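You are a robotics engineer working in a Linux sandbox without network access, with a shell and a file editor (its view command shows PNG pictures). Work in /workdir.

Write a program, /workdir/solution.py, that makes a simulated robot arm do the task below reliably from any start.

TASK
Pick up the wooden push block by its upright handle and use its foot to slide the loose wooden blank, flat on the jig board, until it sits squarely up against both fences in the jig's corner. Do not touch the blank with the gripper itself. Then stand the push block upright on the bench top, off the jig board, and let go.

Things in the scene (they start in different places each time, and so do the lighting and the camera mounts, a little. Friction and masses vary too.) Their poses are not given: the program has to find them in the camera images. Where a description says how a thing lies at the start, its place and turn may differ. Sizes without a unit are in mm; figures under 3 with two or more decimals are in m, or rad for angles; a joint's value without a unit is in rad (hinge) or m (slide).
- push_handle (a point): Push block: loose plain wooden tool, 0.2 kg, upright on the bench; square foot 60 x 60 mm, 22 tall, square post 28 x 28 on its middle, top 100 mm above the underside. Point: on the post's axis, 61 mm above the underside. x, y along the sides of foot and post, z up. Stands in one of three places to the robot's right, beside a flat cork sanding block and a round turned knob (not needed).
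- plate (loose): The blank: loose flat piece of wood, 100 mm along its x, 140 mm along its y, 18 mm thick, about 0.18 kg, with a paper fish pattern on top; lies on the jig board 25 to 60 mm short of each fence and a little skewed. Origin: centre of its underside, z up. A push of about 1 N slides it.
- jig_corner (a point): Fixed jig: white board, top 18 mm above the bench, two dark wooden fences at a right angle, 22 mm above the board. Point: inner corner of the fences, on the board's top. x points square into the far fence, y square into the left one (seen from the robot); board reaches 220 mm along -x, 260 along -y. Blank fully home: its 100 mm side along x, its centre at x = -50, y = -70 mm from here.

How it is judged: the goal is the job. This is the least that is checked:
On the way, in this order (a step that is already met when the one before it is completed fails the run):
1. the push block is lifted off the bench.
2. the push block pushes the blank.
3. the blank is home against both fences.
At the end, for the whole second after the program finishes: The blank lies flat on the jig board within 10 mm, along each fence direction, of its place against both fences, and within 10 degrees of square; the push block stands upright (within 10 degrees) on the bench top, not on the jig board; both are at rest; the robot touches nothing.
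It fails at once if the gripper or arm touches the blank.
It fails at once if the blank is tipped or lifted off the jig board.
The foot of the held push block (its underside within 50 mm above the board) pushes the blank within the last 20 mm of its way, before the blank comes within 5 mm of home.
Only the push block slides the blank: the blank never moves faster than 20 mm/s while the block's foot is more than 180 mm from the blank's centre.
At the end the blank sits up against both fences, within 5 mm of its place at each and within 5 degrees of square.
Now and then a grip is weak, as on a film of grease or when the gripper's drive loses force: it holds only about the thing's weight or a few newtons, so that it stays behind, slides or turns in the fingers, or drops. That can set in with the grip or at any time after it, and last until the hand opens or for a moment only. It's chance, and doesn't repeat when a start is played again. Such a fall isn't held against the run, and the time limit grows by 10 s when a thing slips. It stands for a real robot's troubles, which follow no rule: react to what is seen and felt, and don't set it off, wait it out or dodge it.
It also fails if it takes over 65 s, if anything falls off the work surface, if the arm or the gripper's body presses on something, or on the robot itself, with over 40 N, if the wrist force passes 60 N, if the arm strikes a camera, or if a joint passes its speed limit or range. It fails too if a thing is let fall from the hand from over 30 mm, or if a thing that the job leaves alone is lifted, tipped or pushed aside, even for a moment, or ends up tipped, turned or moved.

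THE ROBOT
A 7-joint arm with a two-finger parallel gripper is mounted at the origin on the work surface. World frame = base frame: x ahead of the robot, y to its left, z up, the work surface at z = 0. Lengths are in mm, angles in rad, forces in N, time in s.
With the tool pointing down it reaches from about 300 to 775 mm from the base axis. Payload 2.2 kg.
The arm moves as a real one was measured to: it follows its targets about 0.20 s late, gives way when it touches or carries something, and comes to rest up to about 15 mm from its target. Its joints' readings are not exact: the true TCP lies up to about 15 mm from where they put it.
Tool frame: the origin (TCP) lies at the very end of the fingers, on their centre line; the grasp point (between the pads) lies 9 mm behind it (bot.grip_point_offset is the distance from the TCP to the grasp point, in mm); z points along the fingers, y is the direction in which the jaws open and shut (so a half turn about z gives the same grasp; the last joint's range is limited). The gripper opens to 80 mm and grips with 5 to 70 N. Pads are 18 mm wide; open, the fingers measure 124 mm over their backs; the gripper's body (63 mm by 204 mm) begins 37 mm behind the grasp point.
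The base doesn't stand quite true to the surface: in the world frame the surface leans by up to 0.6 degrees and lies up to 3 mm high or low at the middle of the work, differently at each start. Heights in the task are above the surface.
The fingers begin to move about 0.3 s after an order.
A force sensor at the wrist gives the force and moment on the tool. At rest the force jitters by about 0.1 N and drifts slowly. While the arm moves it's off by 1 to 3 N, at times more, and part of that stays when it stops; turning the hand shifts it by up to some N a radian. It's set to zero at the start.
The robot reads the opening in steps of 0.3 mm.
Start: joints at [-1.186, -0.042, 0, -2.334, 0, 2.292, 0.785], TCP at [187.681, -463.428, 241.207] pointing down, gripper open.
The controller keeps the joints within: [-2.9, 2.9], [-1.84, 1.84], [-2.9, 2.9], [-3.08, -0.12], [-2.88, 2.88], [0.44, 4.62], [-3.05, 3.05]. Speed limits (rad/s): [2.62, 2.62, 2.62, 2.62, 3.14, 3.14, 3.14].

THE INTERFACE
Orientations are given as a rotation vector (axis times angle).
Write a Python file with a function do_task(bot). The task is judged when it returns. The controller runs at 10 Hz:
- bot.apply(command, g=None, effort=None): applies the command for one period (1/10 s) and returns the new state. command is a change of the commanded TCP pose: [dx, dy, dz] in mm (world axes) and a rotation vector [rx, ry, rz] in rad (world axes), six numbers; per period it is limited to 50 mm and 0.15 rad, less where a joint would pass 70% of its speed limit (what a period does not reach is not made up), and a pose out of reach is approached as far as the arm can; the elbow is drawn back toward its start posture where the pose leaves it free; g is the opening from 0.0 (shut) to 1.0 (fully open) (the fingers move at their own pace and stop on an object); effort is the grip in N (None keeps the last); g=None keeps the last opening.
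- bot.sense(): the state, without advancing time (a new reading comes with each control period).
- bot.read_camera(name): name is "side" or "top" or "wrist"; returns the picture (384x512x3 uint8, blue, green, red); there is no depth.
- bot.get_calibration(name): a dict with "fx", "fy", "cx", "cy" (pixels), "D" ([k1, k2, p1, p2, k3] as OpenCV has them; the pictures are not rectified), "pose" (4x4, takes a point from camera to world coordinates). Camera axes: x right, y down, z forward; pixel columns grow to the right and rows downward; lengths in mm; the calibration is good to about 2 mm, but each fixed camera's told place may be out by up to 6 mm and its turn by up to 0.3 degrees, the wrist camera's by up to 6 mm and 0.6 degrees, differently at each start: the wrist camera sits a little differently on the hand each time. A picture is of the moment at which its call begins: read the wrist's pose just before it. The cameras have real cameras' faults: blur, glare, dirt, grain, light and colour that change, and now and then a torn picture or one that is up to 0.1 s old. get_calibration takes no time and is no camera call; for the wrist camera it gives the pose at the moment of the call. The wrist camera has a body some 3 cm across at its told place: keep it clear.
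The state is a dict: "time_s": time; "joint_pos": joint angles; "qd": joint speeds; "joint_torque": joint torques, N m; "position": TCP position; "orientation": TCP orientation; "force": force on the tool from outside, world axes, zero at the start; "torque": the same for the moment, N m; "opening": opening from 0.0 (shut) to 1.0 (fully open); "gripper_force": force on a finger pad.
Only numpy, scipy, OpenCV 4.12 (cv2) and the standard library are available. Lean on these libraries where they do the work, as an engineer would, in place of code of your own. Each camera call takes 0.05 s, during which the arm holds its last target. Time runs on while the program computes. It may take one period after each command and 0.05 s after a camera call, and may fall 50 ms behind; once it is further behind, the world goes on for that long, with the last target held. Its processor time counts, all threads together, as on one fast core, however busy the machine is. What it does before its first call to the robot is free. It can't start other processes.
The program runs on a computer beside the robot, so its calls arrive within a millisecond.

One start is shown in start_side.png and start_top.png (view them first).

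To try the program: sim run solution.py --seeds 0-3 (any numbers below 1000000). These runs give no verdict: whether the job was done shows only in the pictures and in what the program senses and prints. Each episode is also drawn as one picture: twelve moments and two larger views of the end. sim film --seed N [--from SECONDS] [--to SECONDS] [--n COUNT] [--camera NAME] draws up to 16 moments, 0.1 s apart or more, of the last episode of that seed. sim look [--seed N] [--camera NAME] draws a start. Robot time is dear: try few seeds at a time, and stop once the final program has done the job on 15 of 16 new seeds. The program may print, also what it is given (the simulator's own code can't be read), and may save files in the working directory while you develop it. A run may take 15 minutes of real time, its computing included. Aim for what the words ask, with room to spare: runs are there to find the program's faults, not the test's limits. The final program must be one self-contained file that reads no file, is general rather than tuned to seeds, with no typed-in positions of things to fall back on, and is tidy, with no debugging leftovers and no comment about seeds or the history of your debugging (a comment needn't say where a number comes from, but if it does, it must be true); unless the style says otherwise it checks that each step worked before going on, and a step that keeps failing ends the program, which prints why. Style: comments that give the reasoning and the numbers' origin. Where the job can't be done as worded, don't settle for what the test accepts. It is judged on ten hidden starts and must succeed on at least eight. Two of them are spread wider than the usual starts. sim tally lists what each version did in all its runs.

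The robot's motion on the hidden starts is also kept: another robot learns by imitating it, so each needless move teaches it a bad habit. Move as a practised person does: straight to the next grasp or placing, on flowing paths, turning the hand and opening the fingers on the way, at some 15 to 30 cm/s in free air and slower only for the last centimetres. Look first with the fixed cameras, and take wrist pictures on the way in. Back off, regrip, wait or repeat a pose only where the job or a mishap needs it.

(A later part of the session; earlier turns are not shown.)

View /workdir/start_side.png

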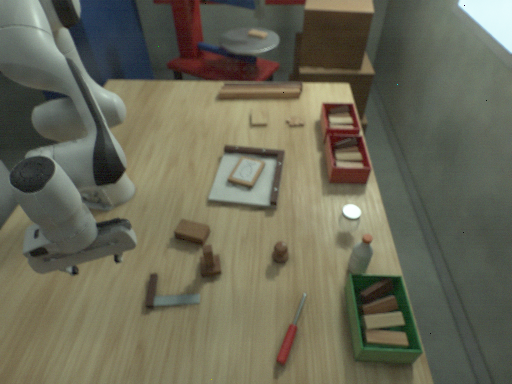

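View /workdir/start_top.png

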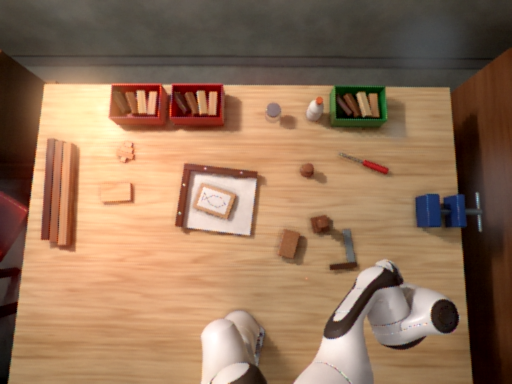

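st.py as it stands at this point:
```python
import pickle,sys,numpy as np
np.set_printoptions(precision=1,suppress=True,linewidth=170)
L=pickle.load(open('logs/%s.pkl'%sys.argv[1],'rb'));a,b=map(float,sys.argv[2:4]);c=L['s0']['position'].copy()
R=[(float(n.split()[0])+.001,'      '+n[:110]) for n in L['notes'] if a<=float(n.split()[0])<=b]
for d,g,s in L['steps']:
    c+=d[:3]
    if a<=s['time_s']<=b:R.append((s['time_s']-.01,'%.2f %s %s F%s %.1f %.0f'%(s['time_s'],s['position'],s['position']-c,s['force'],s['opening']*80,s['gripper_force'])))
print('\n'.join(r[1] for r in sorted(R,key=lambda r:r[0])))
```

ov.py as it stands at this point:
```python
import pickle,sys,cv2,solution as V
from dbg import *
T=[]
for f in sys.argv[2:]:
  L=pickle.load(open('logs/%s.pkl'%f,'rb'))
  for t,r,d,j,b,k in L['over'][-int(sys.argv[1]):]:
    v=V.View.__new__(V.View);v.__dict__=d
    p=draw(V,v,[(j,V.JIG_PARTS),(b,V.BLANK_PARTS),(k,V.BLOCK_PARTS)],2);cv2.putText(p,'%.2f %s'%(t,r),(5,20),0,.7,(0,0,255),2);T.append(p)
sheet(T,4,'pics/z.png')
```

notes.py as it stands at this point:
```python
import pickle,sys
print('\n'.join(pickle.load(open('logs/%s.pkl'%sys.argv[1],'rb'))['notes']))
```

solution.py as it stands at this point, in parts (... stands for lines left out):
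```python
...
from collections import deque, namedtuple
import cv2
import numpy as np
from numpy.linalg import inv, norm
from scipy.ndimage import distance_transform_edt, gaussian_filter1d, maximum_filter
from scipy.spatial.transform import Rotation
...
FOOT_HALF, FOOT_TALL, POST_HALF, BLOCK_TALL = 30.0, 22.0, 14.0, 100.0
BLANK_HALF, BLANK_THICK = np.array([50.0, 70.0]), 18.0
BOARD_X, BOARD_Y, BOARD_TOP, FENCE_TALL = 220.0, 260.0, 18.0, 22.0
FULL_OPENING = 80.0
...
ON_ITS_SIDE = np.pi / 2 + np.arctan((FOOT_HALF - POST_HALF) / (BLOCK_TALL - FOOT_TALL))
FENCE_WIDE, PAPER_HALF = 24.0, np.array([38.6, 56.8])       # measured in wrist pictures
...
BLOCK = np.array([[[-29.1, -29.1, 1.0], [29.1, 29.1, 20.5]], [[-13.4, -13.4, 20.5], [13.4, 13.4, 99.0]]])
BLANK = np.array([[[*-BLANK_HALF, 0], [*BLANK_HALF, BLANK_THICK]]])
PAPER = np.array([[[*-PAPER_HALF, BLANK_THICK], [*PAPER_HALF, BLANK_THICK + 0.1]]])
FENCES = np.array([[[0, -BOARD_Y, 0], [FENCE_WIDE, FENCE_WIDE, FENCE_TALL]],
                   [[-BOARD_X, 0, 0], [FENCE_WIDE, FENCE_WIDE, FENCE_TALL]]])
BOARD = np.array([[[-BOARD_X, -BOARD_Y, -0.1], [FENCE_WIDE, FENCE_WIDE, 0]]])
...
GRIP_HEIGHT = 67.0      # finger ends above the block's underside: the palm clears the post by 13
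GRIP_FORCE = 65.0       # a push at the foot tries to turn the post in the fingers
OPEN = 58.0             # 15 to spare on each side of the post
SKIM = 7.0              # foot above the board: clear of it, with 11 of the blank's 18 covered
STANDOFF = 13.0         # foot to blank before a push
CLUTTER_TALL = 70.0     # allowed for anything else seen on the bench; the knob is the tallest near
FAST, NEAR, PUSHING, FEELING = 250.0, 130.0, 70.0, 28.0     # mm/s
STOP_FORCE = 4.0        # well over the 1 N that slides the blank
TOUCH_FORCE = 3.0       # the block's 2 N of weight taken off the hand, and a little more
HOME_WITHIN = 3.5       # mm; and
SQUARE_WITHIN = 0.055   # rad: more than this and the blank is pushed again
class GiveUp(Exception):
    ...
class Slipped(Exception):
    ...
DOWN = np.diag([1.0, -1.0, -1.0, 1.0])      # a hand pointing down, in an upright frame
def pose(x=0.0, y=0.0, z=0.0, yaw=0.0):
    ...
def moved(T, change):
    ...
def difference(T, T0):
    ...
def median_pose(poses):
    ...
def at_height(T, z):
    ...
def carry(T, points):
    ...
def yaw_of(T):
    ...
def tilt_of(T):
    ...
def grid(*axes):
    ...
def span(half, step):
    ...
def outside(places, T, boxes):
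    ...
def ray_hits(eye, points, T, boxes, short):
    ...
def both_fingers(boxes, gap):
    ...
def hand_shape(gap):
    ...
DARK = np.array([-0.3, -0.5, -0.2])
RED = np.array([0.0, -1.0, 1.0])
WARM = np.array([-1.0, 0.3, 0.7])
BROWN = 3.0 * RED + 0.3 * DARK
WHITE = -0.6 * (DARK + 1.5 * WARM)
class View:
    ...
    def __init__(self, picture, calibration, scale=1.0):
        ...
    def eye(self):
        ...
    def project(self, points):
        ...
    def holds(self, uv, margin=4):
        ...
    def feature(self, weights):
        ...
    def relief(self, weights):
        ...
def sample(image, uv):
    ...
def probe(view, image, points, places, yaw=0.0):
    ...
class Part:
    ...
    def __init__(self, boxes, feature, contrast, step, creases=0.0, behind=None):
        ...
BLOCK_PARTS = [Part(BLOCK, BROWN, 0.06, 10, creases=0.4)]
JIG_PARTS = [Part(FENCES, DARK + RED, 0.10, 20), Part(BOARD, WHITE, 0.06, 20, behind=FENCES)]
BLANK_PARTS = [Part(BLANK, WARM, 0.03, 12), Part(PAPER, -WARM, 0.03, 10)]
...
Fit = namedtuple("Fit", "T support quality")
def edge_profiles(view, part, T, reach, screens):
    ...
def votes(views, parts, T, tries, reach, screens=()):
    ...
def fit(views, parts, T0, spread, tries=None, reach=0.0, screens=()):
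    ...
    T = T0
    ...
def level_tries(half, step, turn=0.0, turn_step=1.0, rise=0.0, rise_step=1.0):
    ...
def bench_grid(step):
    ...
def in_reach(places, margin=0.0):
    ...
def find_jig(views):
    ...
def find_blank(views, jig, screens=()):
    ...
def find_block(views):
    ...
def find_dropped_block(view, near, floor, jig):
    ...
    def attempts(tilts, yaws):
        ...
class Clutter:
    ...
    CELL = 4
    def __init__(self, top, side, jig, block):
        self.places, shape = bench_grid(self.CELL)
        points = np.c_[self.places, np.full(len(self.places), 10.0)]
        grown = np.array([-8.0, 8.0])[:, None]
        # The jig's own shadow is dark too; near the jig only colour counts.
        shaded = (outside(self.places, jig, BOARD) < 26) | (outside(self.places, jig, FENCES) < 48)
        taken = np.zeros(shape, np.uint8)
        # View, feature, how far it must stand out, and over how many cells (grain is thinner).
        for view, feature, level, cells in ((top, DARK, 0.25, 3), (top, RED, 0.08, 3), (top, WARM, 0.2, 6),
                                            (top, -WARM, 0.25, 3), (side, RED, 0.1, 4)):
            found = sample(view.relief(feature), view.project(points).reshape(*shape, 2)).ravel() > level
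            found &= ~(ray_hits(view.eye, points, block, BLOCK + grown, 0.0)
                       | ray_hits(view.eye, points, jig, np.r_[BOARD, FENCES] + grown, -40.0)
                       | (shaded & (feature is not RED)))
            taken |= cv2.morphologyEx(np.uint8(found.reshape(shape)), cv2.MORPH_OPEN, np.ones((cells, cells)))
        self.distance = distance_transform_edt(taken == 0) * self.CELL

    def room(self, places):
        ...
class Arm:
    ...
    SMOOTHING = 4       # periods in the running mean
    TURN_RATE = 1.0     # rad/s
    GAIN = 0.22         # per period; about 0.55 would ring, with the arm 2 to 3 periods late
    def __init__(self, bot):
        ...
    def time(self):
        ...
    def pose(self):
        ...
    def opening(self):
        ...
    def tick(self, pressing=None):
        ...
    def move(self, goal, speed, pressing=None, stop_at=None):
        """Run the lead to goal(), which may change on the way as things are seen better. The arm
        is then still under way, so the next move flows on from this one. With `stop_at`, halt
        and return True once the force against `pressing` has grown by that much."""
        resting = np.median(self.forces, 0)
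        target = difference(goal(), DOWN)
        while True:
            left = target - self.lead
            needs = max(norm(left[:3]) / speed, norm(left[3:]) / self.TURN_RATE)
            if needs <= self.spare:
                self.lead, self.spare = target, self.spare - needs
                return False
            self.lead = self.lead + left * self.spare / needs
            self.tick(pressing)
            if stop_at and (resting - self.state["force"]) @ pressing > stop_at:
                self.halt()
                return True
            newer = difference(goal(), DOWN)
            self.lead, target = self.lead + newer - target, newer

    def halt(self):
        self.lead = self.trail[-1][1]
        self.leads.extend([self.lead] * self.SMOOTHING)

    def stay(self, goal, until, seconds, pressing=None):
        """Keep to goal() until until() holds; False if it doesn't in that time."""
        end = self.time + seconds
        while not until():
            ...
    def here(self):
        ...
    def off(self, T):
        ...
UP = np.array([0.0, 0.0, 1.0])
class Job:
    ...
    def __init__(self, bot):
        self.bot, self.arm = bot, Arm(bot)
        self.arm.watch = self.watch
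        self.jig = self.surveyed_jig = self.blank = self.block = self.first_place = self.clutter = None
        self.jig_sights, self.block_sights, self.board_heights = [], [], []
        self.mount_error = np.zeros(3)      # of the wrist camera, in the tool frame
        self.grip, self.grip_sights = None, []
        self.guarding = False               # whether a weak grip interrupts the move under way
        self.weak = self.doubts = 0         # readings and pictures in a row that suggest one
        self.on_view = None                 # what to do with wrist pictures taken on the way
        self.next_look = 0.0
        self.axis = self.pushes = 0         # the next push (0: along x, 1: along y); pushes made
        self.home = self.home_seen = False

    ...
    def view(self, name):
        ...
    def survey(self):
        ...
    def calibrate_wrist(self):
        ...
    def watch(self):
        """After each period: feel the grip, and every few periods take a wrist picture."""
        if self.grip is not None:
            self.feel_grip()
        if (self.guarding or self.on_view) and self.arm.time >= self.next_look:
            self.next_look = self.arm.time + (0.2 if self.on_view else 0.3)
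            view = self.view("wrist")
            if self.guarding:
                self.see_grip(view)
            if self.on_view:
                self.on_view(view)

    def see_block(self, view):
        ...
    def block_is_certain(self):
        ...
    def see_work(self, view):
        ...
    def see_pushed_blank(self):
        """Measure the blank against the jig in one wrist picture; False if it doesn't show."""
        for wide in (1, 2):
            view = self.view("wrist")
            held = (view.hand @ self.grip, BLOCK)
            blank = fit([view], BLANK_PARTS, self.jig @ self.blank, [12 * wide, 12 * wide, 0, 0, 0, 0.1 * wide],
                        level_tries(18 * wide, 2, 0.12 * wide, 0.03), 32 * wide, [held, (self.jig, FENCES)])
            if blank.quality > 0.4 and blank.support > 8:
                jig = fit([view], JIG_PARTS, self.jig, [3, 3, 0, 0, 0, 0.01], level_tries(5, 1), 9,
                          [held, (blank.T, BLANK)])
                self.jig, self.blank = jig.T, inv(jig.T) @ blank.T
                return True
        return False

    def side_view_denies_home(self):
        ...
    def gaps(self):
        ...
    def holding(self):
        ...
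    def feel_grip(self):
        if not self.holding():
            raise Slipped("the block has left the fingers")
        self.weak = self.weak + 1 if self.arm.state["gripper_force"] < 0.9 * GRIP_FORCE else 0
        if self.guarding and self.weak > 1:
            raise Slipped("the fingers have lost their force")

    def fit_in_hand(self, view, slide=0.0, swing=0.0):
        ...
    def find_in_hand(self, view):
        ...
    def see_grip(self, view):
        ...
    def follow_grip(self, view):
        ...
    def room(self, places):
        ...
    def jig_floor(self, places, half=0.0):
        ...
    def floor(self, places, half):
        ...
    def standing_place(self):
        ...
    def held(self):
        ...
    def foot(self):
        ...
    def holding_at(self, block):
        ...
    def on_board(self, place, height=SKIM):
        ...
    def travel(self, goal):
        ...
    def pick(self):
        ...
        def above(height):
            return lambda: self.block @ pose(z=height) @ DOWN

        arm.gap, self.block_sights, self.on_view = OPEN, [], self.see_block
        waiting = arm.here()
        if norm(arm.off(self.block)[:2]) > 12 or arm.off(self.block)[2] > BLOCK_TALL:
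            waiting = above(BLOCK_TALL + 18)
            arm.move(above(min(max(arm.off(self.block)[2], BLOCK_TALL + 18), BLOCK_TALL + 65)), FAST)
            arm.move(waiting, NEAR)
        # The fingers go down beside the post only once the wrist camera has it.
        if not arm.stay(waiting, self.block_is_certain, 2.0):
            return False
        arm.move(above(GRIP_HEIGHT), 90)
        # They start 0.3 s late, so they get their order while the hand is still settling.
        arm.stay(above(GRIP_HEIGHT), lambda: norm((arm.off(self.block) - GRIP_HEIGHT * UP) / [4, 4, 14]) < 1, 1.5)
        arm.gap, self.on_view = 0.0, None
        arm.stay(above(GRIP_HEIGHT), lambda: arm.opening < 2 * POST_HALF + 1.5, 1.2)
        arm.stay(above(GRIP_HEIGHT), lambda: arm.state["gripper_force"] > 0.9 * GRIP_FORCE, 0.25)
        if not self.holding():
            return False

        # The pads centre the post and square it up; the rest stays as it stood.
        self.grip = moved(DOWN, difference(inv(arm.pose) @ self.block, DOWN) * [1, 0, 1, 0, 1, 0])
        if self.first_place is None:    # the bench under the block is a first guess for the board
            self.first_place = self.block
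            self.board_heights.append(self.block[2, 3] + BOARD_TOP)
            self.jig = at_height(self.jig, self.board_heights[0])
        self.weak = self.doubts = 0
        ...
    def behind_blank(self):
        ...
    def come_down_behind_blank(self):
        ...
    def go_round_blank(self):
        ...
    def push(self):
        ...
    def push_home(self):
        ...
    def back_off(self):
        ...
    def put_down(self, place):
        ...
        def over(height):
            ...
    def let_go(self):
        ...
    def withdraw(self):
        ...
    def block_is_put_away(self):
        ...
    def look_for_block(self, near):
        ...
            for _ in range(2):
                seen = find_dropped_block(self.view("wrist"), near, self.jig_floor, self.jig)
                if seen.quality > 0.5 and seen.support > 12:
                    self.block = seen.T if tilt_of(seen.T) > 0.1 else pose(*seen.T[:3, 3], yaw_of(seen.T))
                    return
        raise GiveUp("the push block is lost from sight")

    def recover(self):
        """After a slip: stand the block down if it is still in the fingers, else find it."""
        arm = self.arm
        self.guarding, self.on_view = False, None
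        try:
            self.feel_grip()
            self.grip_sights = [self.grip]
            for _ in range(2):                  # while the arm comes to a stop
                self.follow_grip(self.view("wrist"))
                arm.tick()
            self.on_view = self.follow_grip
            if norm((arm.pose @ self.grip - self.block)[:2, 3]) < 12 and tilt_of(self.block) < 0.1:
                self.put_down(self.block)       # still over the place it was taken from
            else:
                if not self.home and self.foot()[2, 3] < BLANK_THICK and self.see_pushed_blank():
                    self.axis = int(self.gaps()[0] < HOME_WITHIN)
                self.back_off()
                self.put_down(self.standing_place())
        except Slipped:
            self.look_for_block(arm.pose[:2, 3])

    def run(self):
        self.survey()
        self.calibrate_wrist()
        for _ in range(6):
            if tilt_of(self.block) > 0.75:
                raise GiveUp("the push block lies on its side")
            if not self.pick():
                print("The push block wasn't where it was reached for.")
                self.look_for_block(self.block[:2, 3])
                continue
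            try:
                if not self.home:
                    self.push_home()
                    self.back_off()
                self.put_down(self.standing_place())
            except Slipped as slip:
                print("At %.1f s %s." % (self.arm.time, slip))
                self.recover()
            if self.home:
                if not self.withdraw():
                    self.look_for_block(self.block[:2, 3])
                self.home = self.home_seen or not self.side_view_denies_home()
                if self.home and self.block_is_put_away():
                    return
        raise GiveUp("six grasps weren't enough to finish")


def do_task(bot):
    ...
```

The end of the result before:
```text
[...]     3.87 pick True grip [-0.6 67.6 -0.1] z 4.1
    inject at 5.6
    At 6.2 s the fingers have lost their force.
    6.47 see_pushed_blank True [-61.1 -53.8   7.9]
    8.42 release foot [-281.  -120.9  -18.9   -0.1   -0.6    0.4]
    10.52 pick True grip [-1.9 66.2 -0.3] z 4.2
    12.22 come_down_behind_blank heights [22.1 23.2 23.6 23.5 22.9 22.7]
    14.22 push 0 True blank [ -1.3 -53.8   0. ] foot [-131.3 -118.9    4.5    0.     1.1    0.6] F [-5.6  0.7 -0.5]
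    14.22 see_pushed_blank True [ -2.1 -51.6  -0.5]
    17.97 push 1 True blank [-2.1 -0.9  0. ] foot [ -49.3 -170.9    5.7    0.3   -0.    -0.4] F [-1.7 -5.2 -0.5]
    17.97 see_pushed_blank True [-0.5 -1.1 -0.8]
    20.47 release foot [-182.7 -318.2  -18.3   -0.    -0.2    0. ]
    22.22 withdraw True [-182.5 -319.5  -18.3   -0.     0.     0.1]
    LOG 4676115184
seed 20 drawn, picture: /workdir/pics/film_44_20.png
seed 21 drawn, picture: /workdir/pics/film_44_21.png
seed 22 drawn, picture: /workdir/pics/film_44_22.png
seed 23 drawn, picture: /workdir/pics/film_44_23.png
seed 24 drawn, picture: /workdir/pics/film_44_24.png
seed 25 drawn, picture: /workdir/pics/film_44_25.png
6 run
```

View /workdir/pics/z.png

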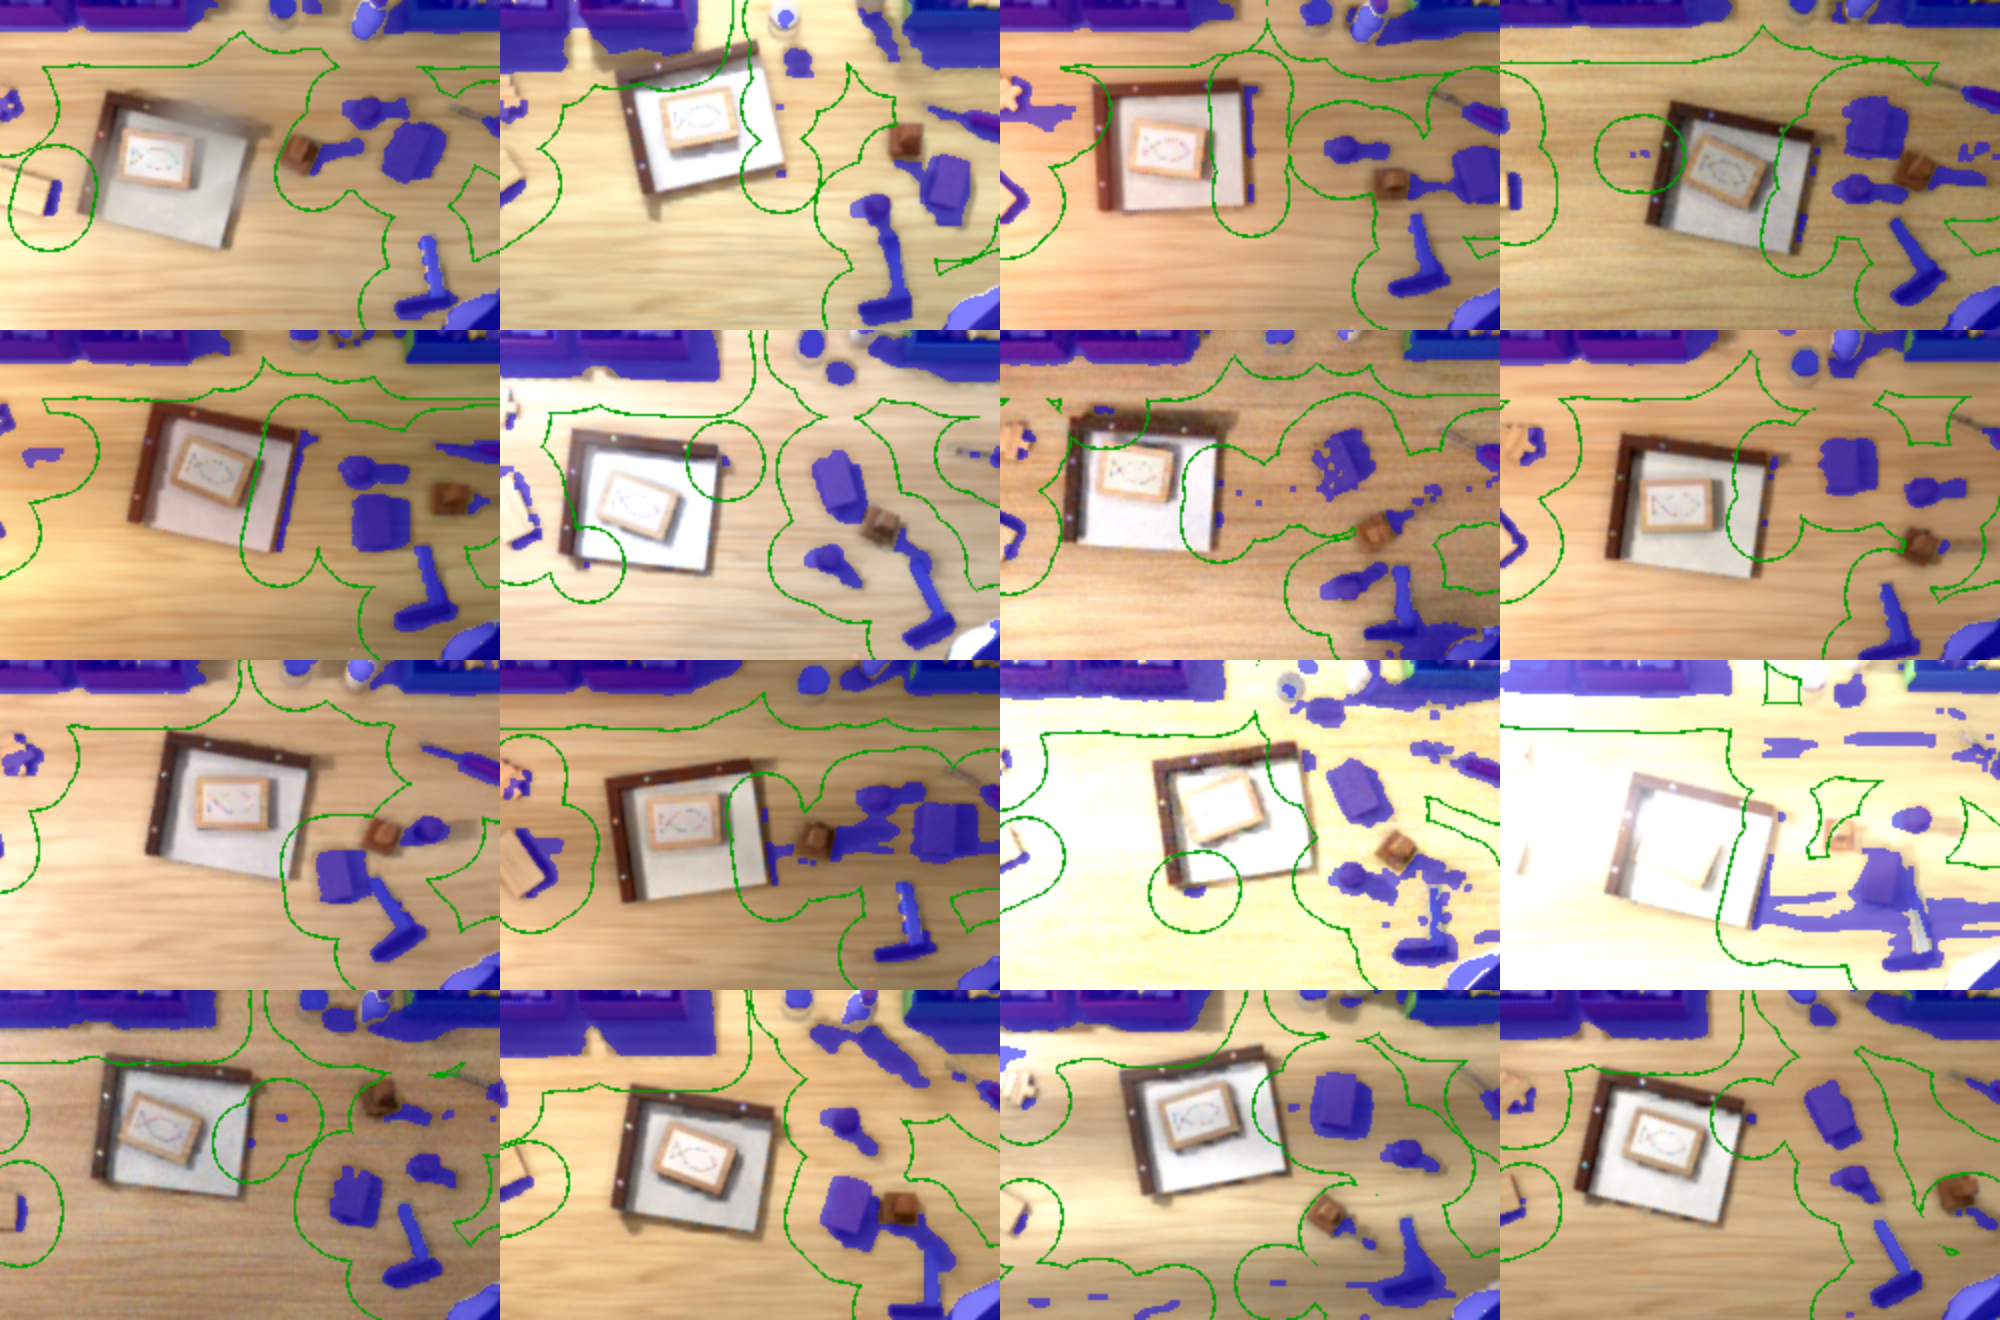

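```bash
cd /workdir; python3 st.py 4640258192 4.1 7.2|cut -c1-120; python3 st.py 4642214482 7.8 10.2|cut -c1-120;  python3 ov.py 4 4664235560 4623026357; python3 notes.py 4664235560 | grep see_work | tail -7
```

View /workdir/pics/z.png

```text
4.14 [ 510.  -347.8   69.7] [-2.7  4.  -0.4] F[-0.5  0.9  0.5] 58.1 0
4.24 [ 510.2 -348.    69.6] [-2.2  3.4 -0.9] F[-0.5  0.7  0.4] 58.1 0
4.34 [ 510.3 -348.    69.6] [-1.7  2.9 -1.4] F[-0.5  0.6  0.3] 51.9 0
4.44 [ 510.3 -348.2   69.5] [-1.4  2.3 -1.7] F[-0.5  0.6  0.1] 42.5 0
4.54 [ 510.3 -348.3   69.5] [-1.   1.8 -2.1] F[-0.2  1.4  0.9] 32.5 0
4.64 [ 510.6 -348.    69.4] [-0.4  1.5 -2.6] F[-0.6  1.5  0.9] 27.4 65
      4.64 pick True grip [-2.4 64.8  0.1] z 4.6 cpu 241
4.74 [ 510.6 -348.    69.4] [ 0.1  1.  -8.1] F[-0.6  1.4  1.8] 27.4 65
4.84 [ 510.5 -348.4   69.7] [  0.4   0.2 -18.3] F[-0.6  1.  -1.1] 27.7 11
4.94 [ 511.1 -348.9   71.8] [  1.5  -0.9 -31.6] F[-0.8  0.7 -1.3] 27.7 8
      4.94 find_in_hand [-3.9  0.4 64.1  0.1 -1.   0.1] 0.66 18 d 2 cpu 4
5.09 [ 514.  -350.8   83.7] [  4.7  -3.2 -34.8] F[-0.7  1.5 -0.5] 27.7 8
      5.09 find_in_hand [-7.3  0.3 74.4  0.1 -3.5  0.1] 0.62 18 d 11 cpu 8
5.24 [ 515.3 -351.7  101. ] [  6.5  -4.6 -27.5] F[-0.2  0.6 -1.1] 27.7 8
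5.34 [ 515.6 -351.8  111.9] [  7.5  -5.5 -17.1] F[-0.1  0.6  0.4] 18.6 0
5.44 [ 515.8 -352.   120.6] [ 8.6 -6.5 -7.1] F[-0.  -0.1  0.3] 3.0 0
5.54 [ 515.3 -351.7  124.4] [ 9.3 -7.4 -5. ] F[-0.3  0.8  0.5] 0.6 0
5.64 [ 514.2 -350.6  124.4] [  9.2  -7.5 -10.2] F[-0.5  1.1 -0.2] 0.6 0
5.74 [ 512.9 -349.4  124.2] [  8.4  -6.6 -25.7] F[-0.6  1.1 -0.4] 6.5 0
5.84 [ 511.7 -348.5  128.4] [  6.4  -5.  -39.1] F[-0.4  0.4 -1.3] 15.9 0
5.94 [ 510.2 -347.8  139.5] [  3.8  -3.3 -42.2] F[-2.1  0.5 -0.9] 26.0 0
6.04 [ 509.4 -347.8  155.9] [  1.5  -1.9 -36.8] F[-1.2  0.5  0.2] 36.0 0
6.14 [ 509.5 -348.3  173.2] [  0.6  -1.7 -25.1] F[-0.6  0.4  0.4] 45.7 0
6.24 [ 509.9 -348.9  186.8] [  0.7  -2.1 -11.4] F[-0.3  0.5  1.1] 55.2 0
6.34 [ 510.2 -348.9  193.9] [ 0.4 -1.9 -4.3] F[-0.1  0.2  0.6] 57.6 0
6.44 [ 510.1 -348.7  195. ] [-0.8 -1.2 -2.9] F[-0.4  0.3 -0. ] 57.9 0
6.54 [ 509.9 -348.4  194.8] [-2.2 -0.2 -3. ] F[-0.5  0.2 -0.1] 57.9 0
6.64 [ 509.8 -348.3  194.8] [-3.6  0.6 -3. ] F[-0.4  0.1  0. ] 58.1 0
6.74 [ 509.8 -348.3  194.9] [-4.8  1.4 -2.8] F[-0.2  0.2 -0.1] 58.1 0
6.84 [ 510.1 -348.5  195.6] [-5.8  2.  -2.1] F[-0.6  0.4 -0.3] 58.1 0
6.94 [ 510.9 -349.   196.3] [-6.2  2.3 -1.1] F[-0.4  0.3 -0.2] 58.1 0
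      6.94 look_for_block [  41.6 -684.7  -18.6    0.    -0.    80.7] tilt 0 cpu 208
7.86 [ 418.8 -384.4   74.8] [-3.4  6.6  2.3] F[-0.3  0.1  0.4] 58.1 0
7.96 [ 419.  -384.8   74.8] [-2.6  6.5  3.2] F[-0.3  0.3  0.5] 51.9 0
8.06 [ 419.  -385.3   74.3] [-2.1  6.2  3.6] F[-0.3  0.1  0.5] 42.5 0
8.16 [ 418.8 -385.6   73.5] [-1.8  6.   3.6] F[-0.3  0.1  0.4] 32.5 0
8.26 [ 418.6 -386.2   73.2] [-1.5  5.4  3.8] F[0.  0.3 0.9] 27.4 65
      8.26 pick True grip [-1.8 69.3 -0.1] z 3.9 cpu 172
8.36 [ 418.6 -386.2   73.2] [-1.1  5.3 -0.7] F[0.  0.7 1.8] 27.4 65
8.46 [ 418.5 -386.5   73.2] [ -0.8   4.9 -10.2] F[-0.6  0.1  0.7] 27.7 12
8.56 [ 418.6 -387.1   73.7] [ -0.2   4.2 -24.7] F[-0.7  0.1 -1.1] 27.7 6
      8.56 find_in_hand [-2.3  0.3 68.1  0.1 -0.2  0. ] 0.71 20 d 1 cpu 8
8.71 [ 420.9 -389.2   80.7] [  2.4   1.8 -32.7] F[-0.5  0.  -0.5] 27.7 6
      8.71 find_in_hand [-9.9  0.6 70.4  0.1 -5.9  0.1] 0.61 16 d 8 cpu 4
8.86 [ 422.1 -390.6   94.9] [  4.    0.1 -28.7] F[0.4 0.2 0.4] 27.7 6
8.96 [ 422.5 -391.   105.3] [  4.9  -0.9 -19.4] F[ 1.2 -0.4 -0.5] 23.0 0
      8.96 find_in_hand [-11.7   0.7  92.6   0.2  -7.1   0.1] 0.56 18 d 25 cpu 8
9.11 [ 422.8 -391.5  117.3] [ 5.7 -1.9 -1. ] F[-0.  -0.1  0.8] 1.8 0
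9.21 [ 423.2 -391.9  119.3] [ 7.  -3.3  2.4] F[0.1 0.  0.6] 0.6 0
9.31 [ 422.5 -391.2  117.4] [ 7.1 -3.6 -0.2] F[ 0.3 -0.   0.1] 0.6 0
9.41 [ 422.1 -390.7  114.4] [  7.4  -3.9 -11.7] F[ 0.2 -0.3  0.4] 0.6 0
9.51 [ 421.9 -390.4  113.3] [  7.9  -4.2 -29. ] F[ 0.4  0.1 -0.7] 6.5 0
9.61 [ 421.4 -390.   118.2] [  7.2  -3.5 -41.8] F[-0.5  0.5 -1.8] 15.9 0
9.71 [ 422.  -390.7  131. ] [  7.   -3.5 -44. ] F[ 0.5 -0.3 -0.2] 26.0 0
9.81 [ 420.3 -389.4  147.7] [  4.5  -1.3 -39.2] F[-0.5 -0.6  0.1] 36.0 0
9.91 [ 418.9 -388.5  165.5] [  2.4   0.5 -28.7] F[-0.5  0.3  0.6] 45.7 0
10.01 [ 418.5 -388.2  180.7] [  1.7   0.8 -14.8] F[ 0.5 -0.6  0.9] 55.2 0
10.11 [ 418.7 -388.6  189.9] [ 1.5  0.7 -5.4] F[ 0.7 -0.1  1.2] 57.6 0
      10.11 look_for_block [-236.6 -592.4  -13.9    0.    -0.    40.8] tilt 0 cpu 146
11.61 see_work 0  bl [-41.1 -38.6 -11.6] foot [-121.7 -350.3   65.8    0.7    1.1  -14. ] cpu 20
11.86 see_work 1 [596.8 268.8  22.2   0.6] bl [-42.  -38.7  -9.9] foot [-146.5 -289.1   61.7    0.2    1.   -10.2] cpu 24
12.11 see_work 2 [595.3 271.5  17.7   0.7] bl [-40.3 -36.5  -9.9] foot [-169.  -229.7   54.4   -0.3    0.9   -6.6] cpu 24
12.36 see_work 3 [594.2 272.7  18.2   0.8] bl [-38.  -38.7 -11.1] foot [-184.1 -172.3   48.7   -0.3    0.6   -3.3] cpu 28
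12.61 see_work 4 [596.7 271.8  15.5   1. ] bl [-39.5 -38.  -11.4] foot [-194.6 -127.3   48.6   -0.1    0.1   -1.1] cpu 24
12.86 see_work 5 [599.7 278.7  24.8   1.2] bl [-42.1 -42.9 -11.9] foot [-199.9 -113.2   36.8    0.1   -0.1   -0.6] cpu 28
13.11 see_work 6 [599.  278.9  25.    1.3] bl [-42.2 -43.  -12. ] foot [-201.6 -121.6   18.6    0.    -0.    -0.8] cpu 28
```

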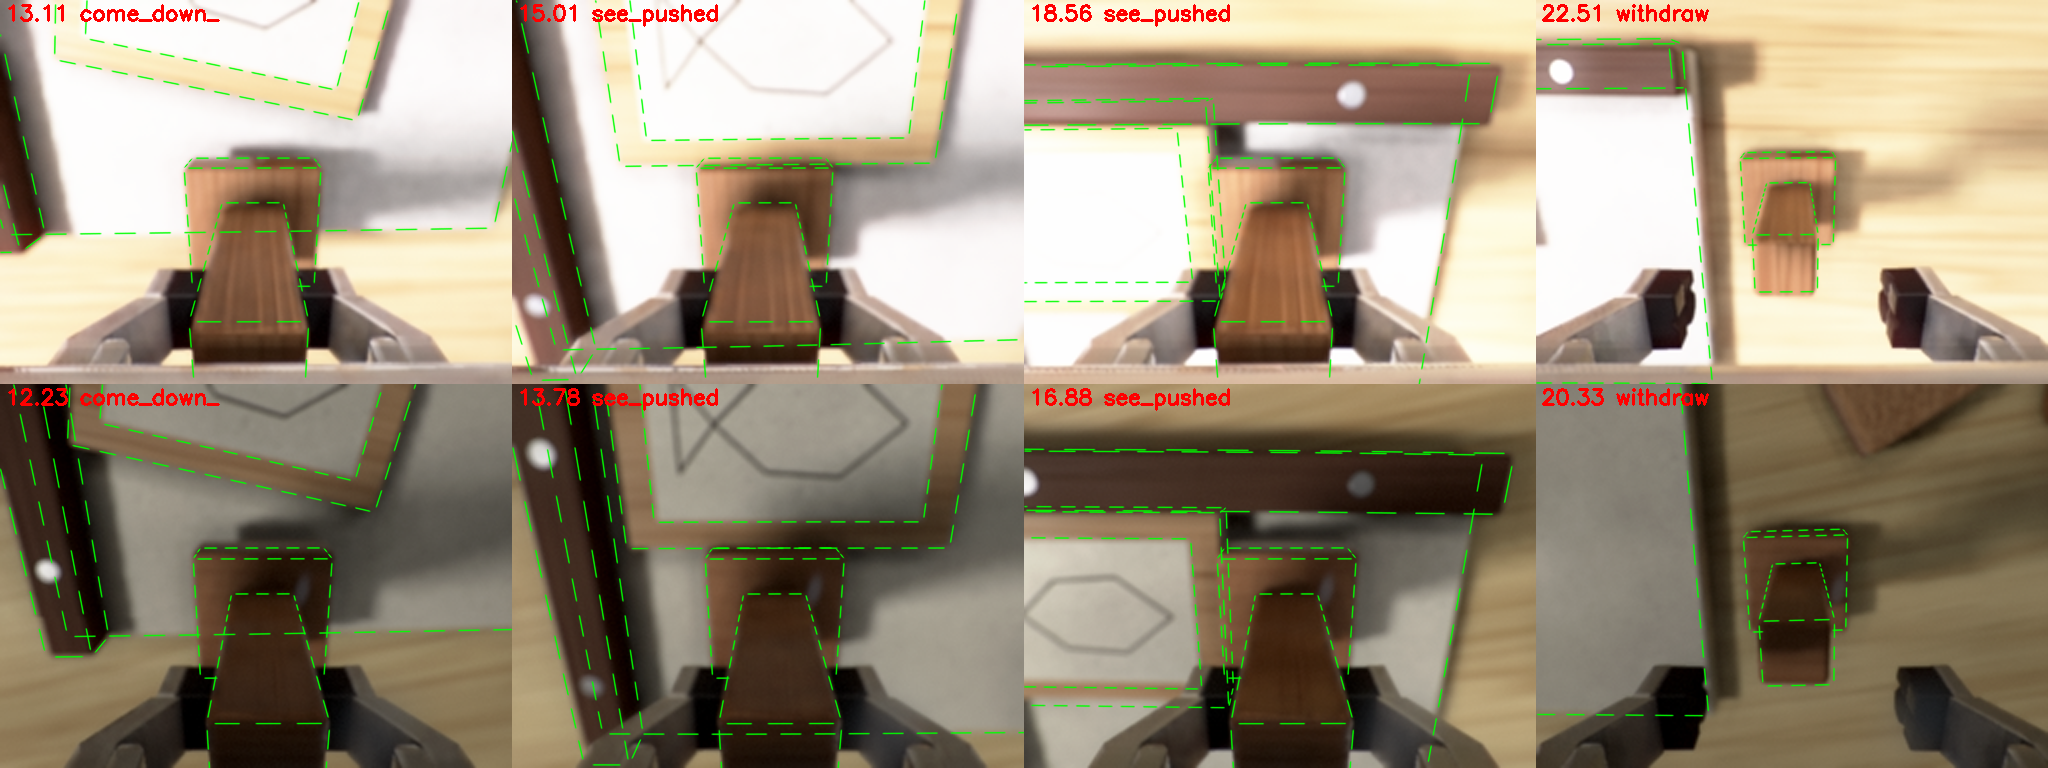

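```bash
cd /workdir; python3 - <<'E'
s=open('solution.py').read()
def rep(a,b):
    global s
    assert s.count(a)==1,(s.count(a),a); s=s.replace(a,b)
def cut(a,b,new):
    global s
    i=s.index(a);j=s.index(b,i);s=s[:i]+new+s[j:]
rep("(top, RED, 0.08, 3)","(top, RED, 0.08, 5)")
rep("(side, RED, 0.1, 4)","(side, RED, 0.1, 5)")
rep('''        # The jig's own shadow is dark too; near the jig only colour counts.
''','''        # Near the jig lies its own shadow, so there only colour counts.
''')
rep("np.r_[BOARD, FENCES] + grown, -40.0)","np.r_[BOARD, FENCES] + 2 * grown, -40.0)")
cut('''            blank = fit([view], BLANK_PARTS, self.jig @ self.blank, [12 * wide''',"                jig = fit([view], JIG_PARTS, self.jig, [3, 3",'''            # Leave out places inside a fence: in glare its edge can pass for the paper's.
            tries = level_tries(18 * wide, 2, 0.12 * wide, 0.03)
            tries = tries[(tries[:, :2] @ self.jig[:2, :2] < self.gaps() + 6).all(1)]
            blank = fit([view], BLANK_PARTS, self.jig @ self.blank, np.array([12, 12, 0, 0, 0, 0.1]) * wide,
                        tries, 32 * wide, [held, (self.jig, FENCES)])
            if blank.quality > 0.4 and blank.support > 8:
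''')
rep('''                self.jig, self.blank = jig.T, inv(jig.T) @ blank.T
                return True
''','''                seen = inv(jig.T) @ blank.T
                if (seen[:2, 3] + BLANK_HALF).max() < 5:
                    self.jig, self.blank = jig.T, seen
                    return True
''')
rep('''        self.weak = self.weak + 1 if self.arm.state["gripper_force"] < 0.9 * GRIP_FORCE else 0
        if self.guarding and self.weak > 1:
''','''        if self.guarding and self.arm.state["gripper_force"] < 0.9 * GRIP_FORCE:
''')
rep("self.weak = self.doubts = 0         # readings and pictures in a row that suggest one","self.doubts = 0                     # pictures in a row that suggest a slip")
rep('''        self.weak = self.doubts = 0
        self.guarding, self.next_look = True, arm.time + 0.3''','''        self.guarding, self.doubts, self.next_look = True, 0, arm.time + 0.3''')
rep('''                self.halt()
''','''                self.halt(self.trail[-1][1])
''')
rep('''    def halt(self):
        self.lead = self.trail[-1][1]
''','''    def halt(self, lead):
        """Drop the rest of the motion under way, and keep to this lead pose."""
        self.lead = lead
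''')
cut("    def recover(self):","    def run(self):",'''    def recover(self):
        """After a slip: stand the block down if it is still in the fingers, else find it."""
        arm = self.arm
        self.guarding, self.on_view = False, None
        try:
            self.feel_grip()
            lifted = (arm.pose @ self.grip - self.block)[:3, 3]
            in_place = norm(lifted[:2]) < 12 and tilt_of(self.block) < 0.1
            if in_place and lifted[2] < 10:     # it hasn't left the surface: just grip afresh
                arm.halt(difference(self.block @ inv(self.grip), DOWN))
                arm.tick()
                self.let_go()
                return
            self.grip_sights = [self.grip]
            for _ in range(2):                  # while the arm comes to a stop
                self.follow_grip(self.view("wrist"))
                arm.tick()
            self.on_view = self.follow_grip
            if in_place:
                self.put_down(self.block)
                return
            if not self.home and self.foot()[2, 3] < BLANK_THICK and self.see_pushed_blank():
                self.axis = int(self.gaps()[0] < HOME_WITHIN)
            self.back_off()
            self.put_down(self.standing_place())
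        except Slipped:
            self.look_for_block(arm.pose[:2, 3])

''')
rep('''            try:
                if not self.home:
                    self.push_home()''','''            try:
                self.feel_grip()
                if not self.home:
                    self.push_home()''')
open('solution.py','w').write(s)
E
cat > sp.py <<'E'
import pickle,sys,cv2,numpy as np
R=[]
for f in sys.argv[1:]:
    L=pickle.load(open('logs/%s.pkl'%f,'rb'));t=np.array([s['time_s'] for _,_,s in L['steps']]);p=np.array([s['position'] for _,_,s in L['steps']]);F=np.array([s['force'] for _,_,s in L['steps']]);o=np.array([s['opening'] for _,_,s in L['steps']])
    v=np.r_[0,np.linalg.norm(np.diff(p,axis=0),axis=1)/np.diff(t)]
    im=np.full((320,1700,3),255,'u1')
    for k in range(28):cv2.line(im,(k*60,0),(k*60,320),(225,)*3);cv2.putText(im,str(k),(k*60,15),0,.4,0)
    for y in (0,100,200):cv2.line(im,(0,310-y),(1700,310-y),(200,)*3)
    for y,c in((v,(0,0,255)),(p[:,2],(255,0,0)),(np.linalg.norm(F,axis=1)*10,(0,160,0)),(o*80,(0,0,0))):cv2.polylines(im,[np.int32(np.c_[t*60,310-y])],False,c,1,cv2.LINE_AA)
    xy=np.full((320,340,3),255,'u1');cv2.polylines(xy,[np.int32(np.c_[130-p[:,1]*.42,310-(p[:,0]-150)*.5])],False,0,1,cv2.LINE_AA)
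    R.append(np.hstack([im,xy]))
cv2.imwrite('pics/z.png',np.vstack(R))
E
python3 sp.py 4473334699 4470644530 4510973924 4676115184
```

View /workdir/pics/z.png

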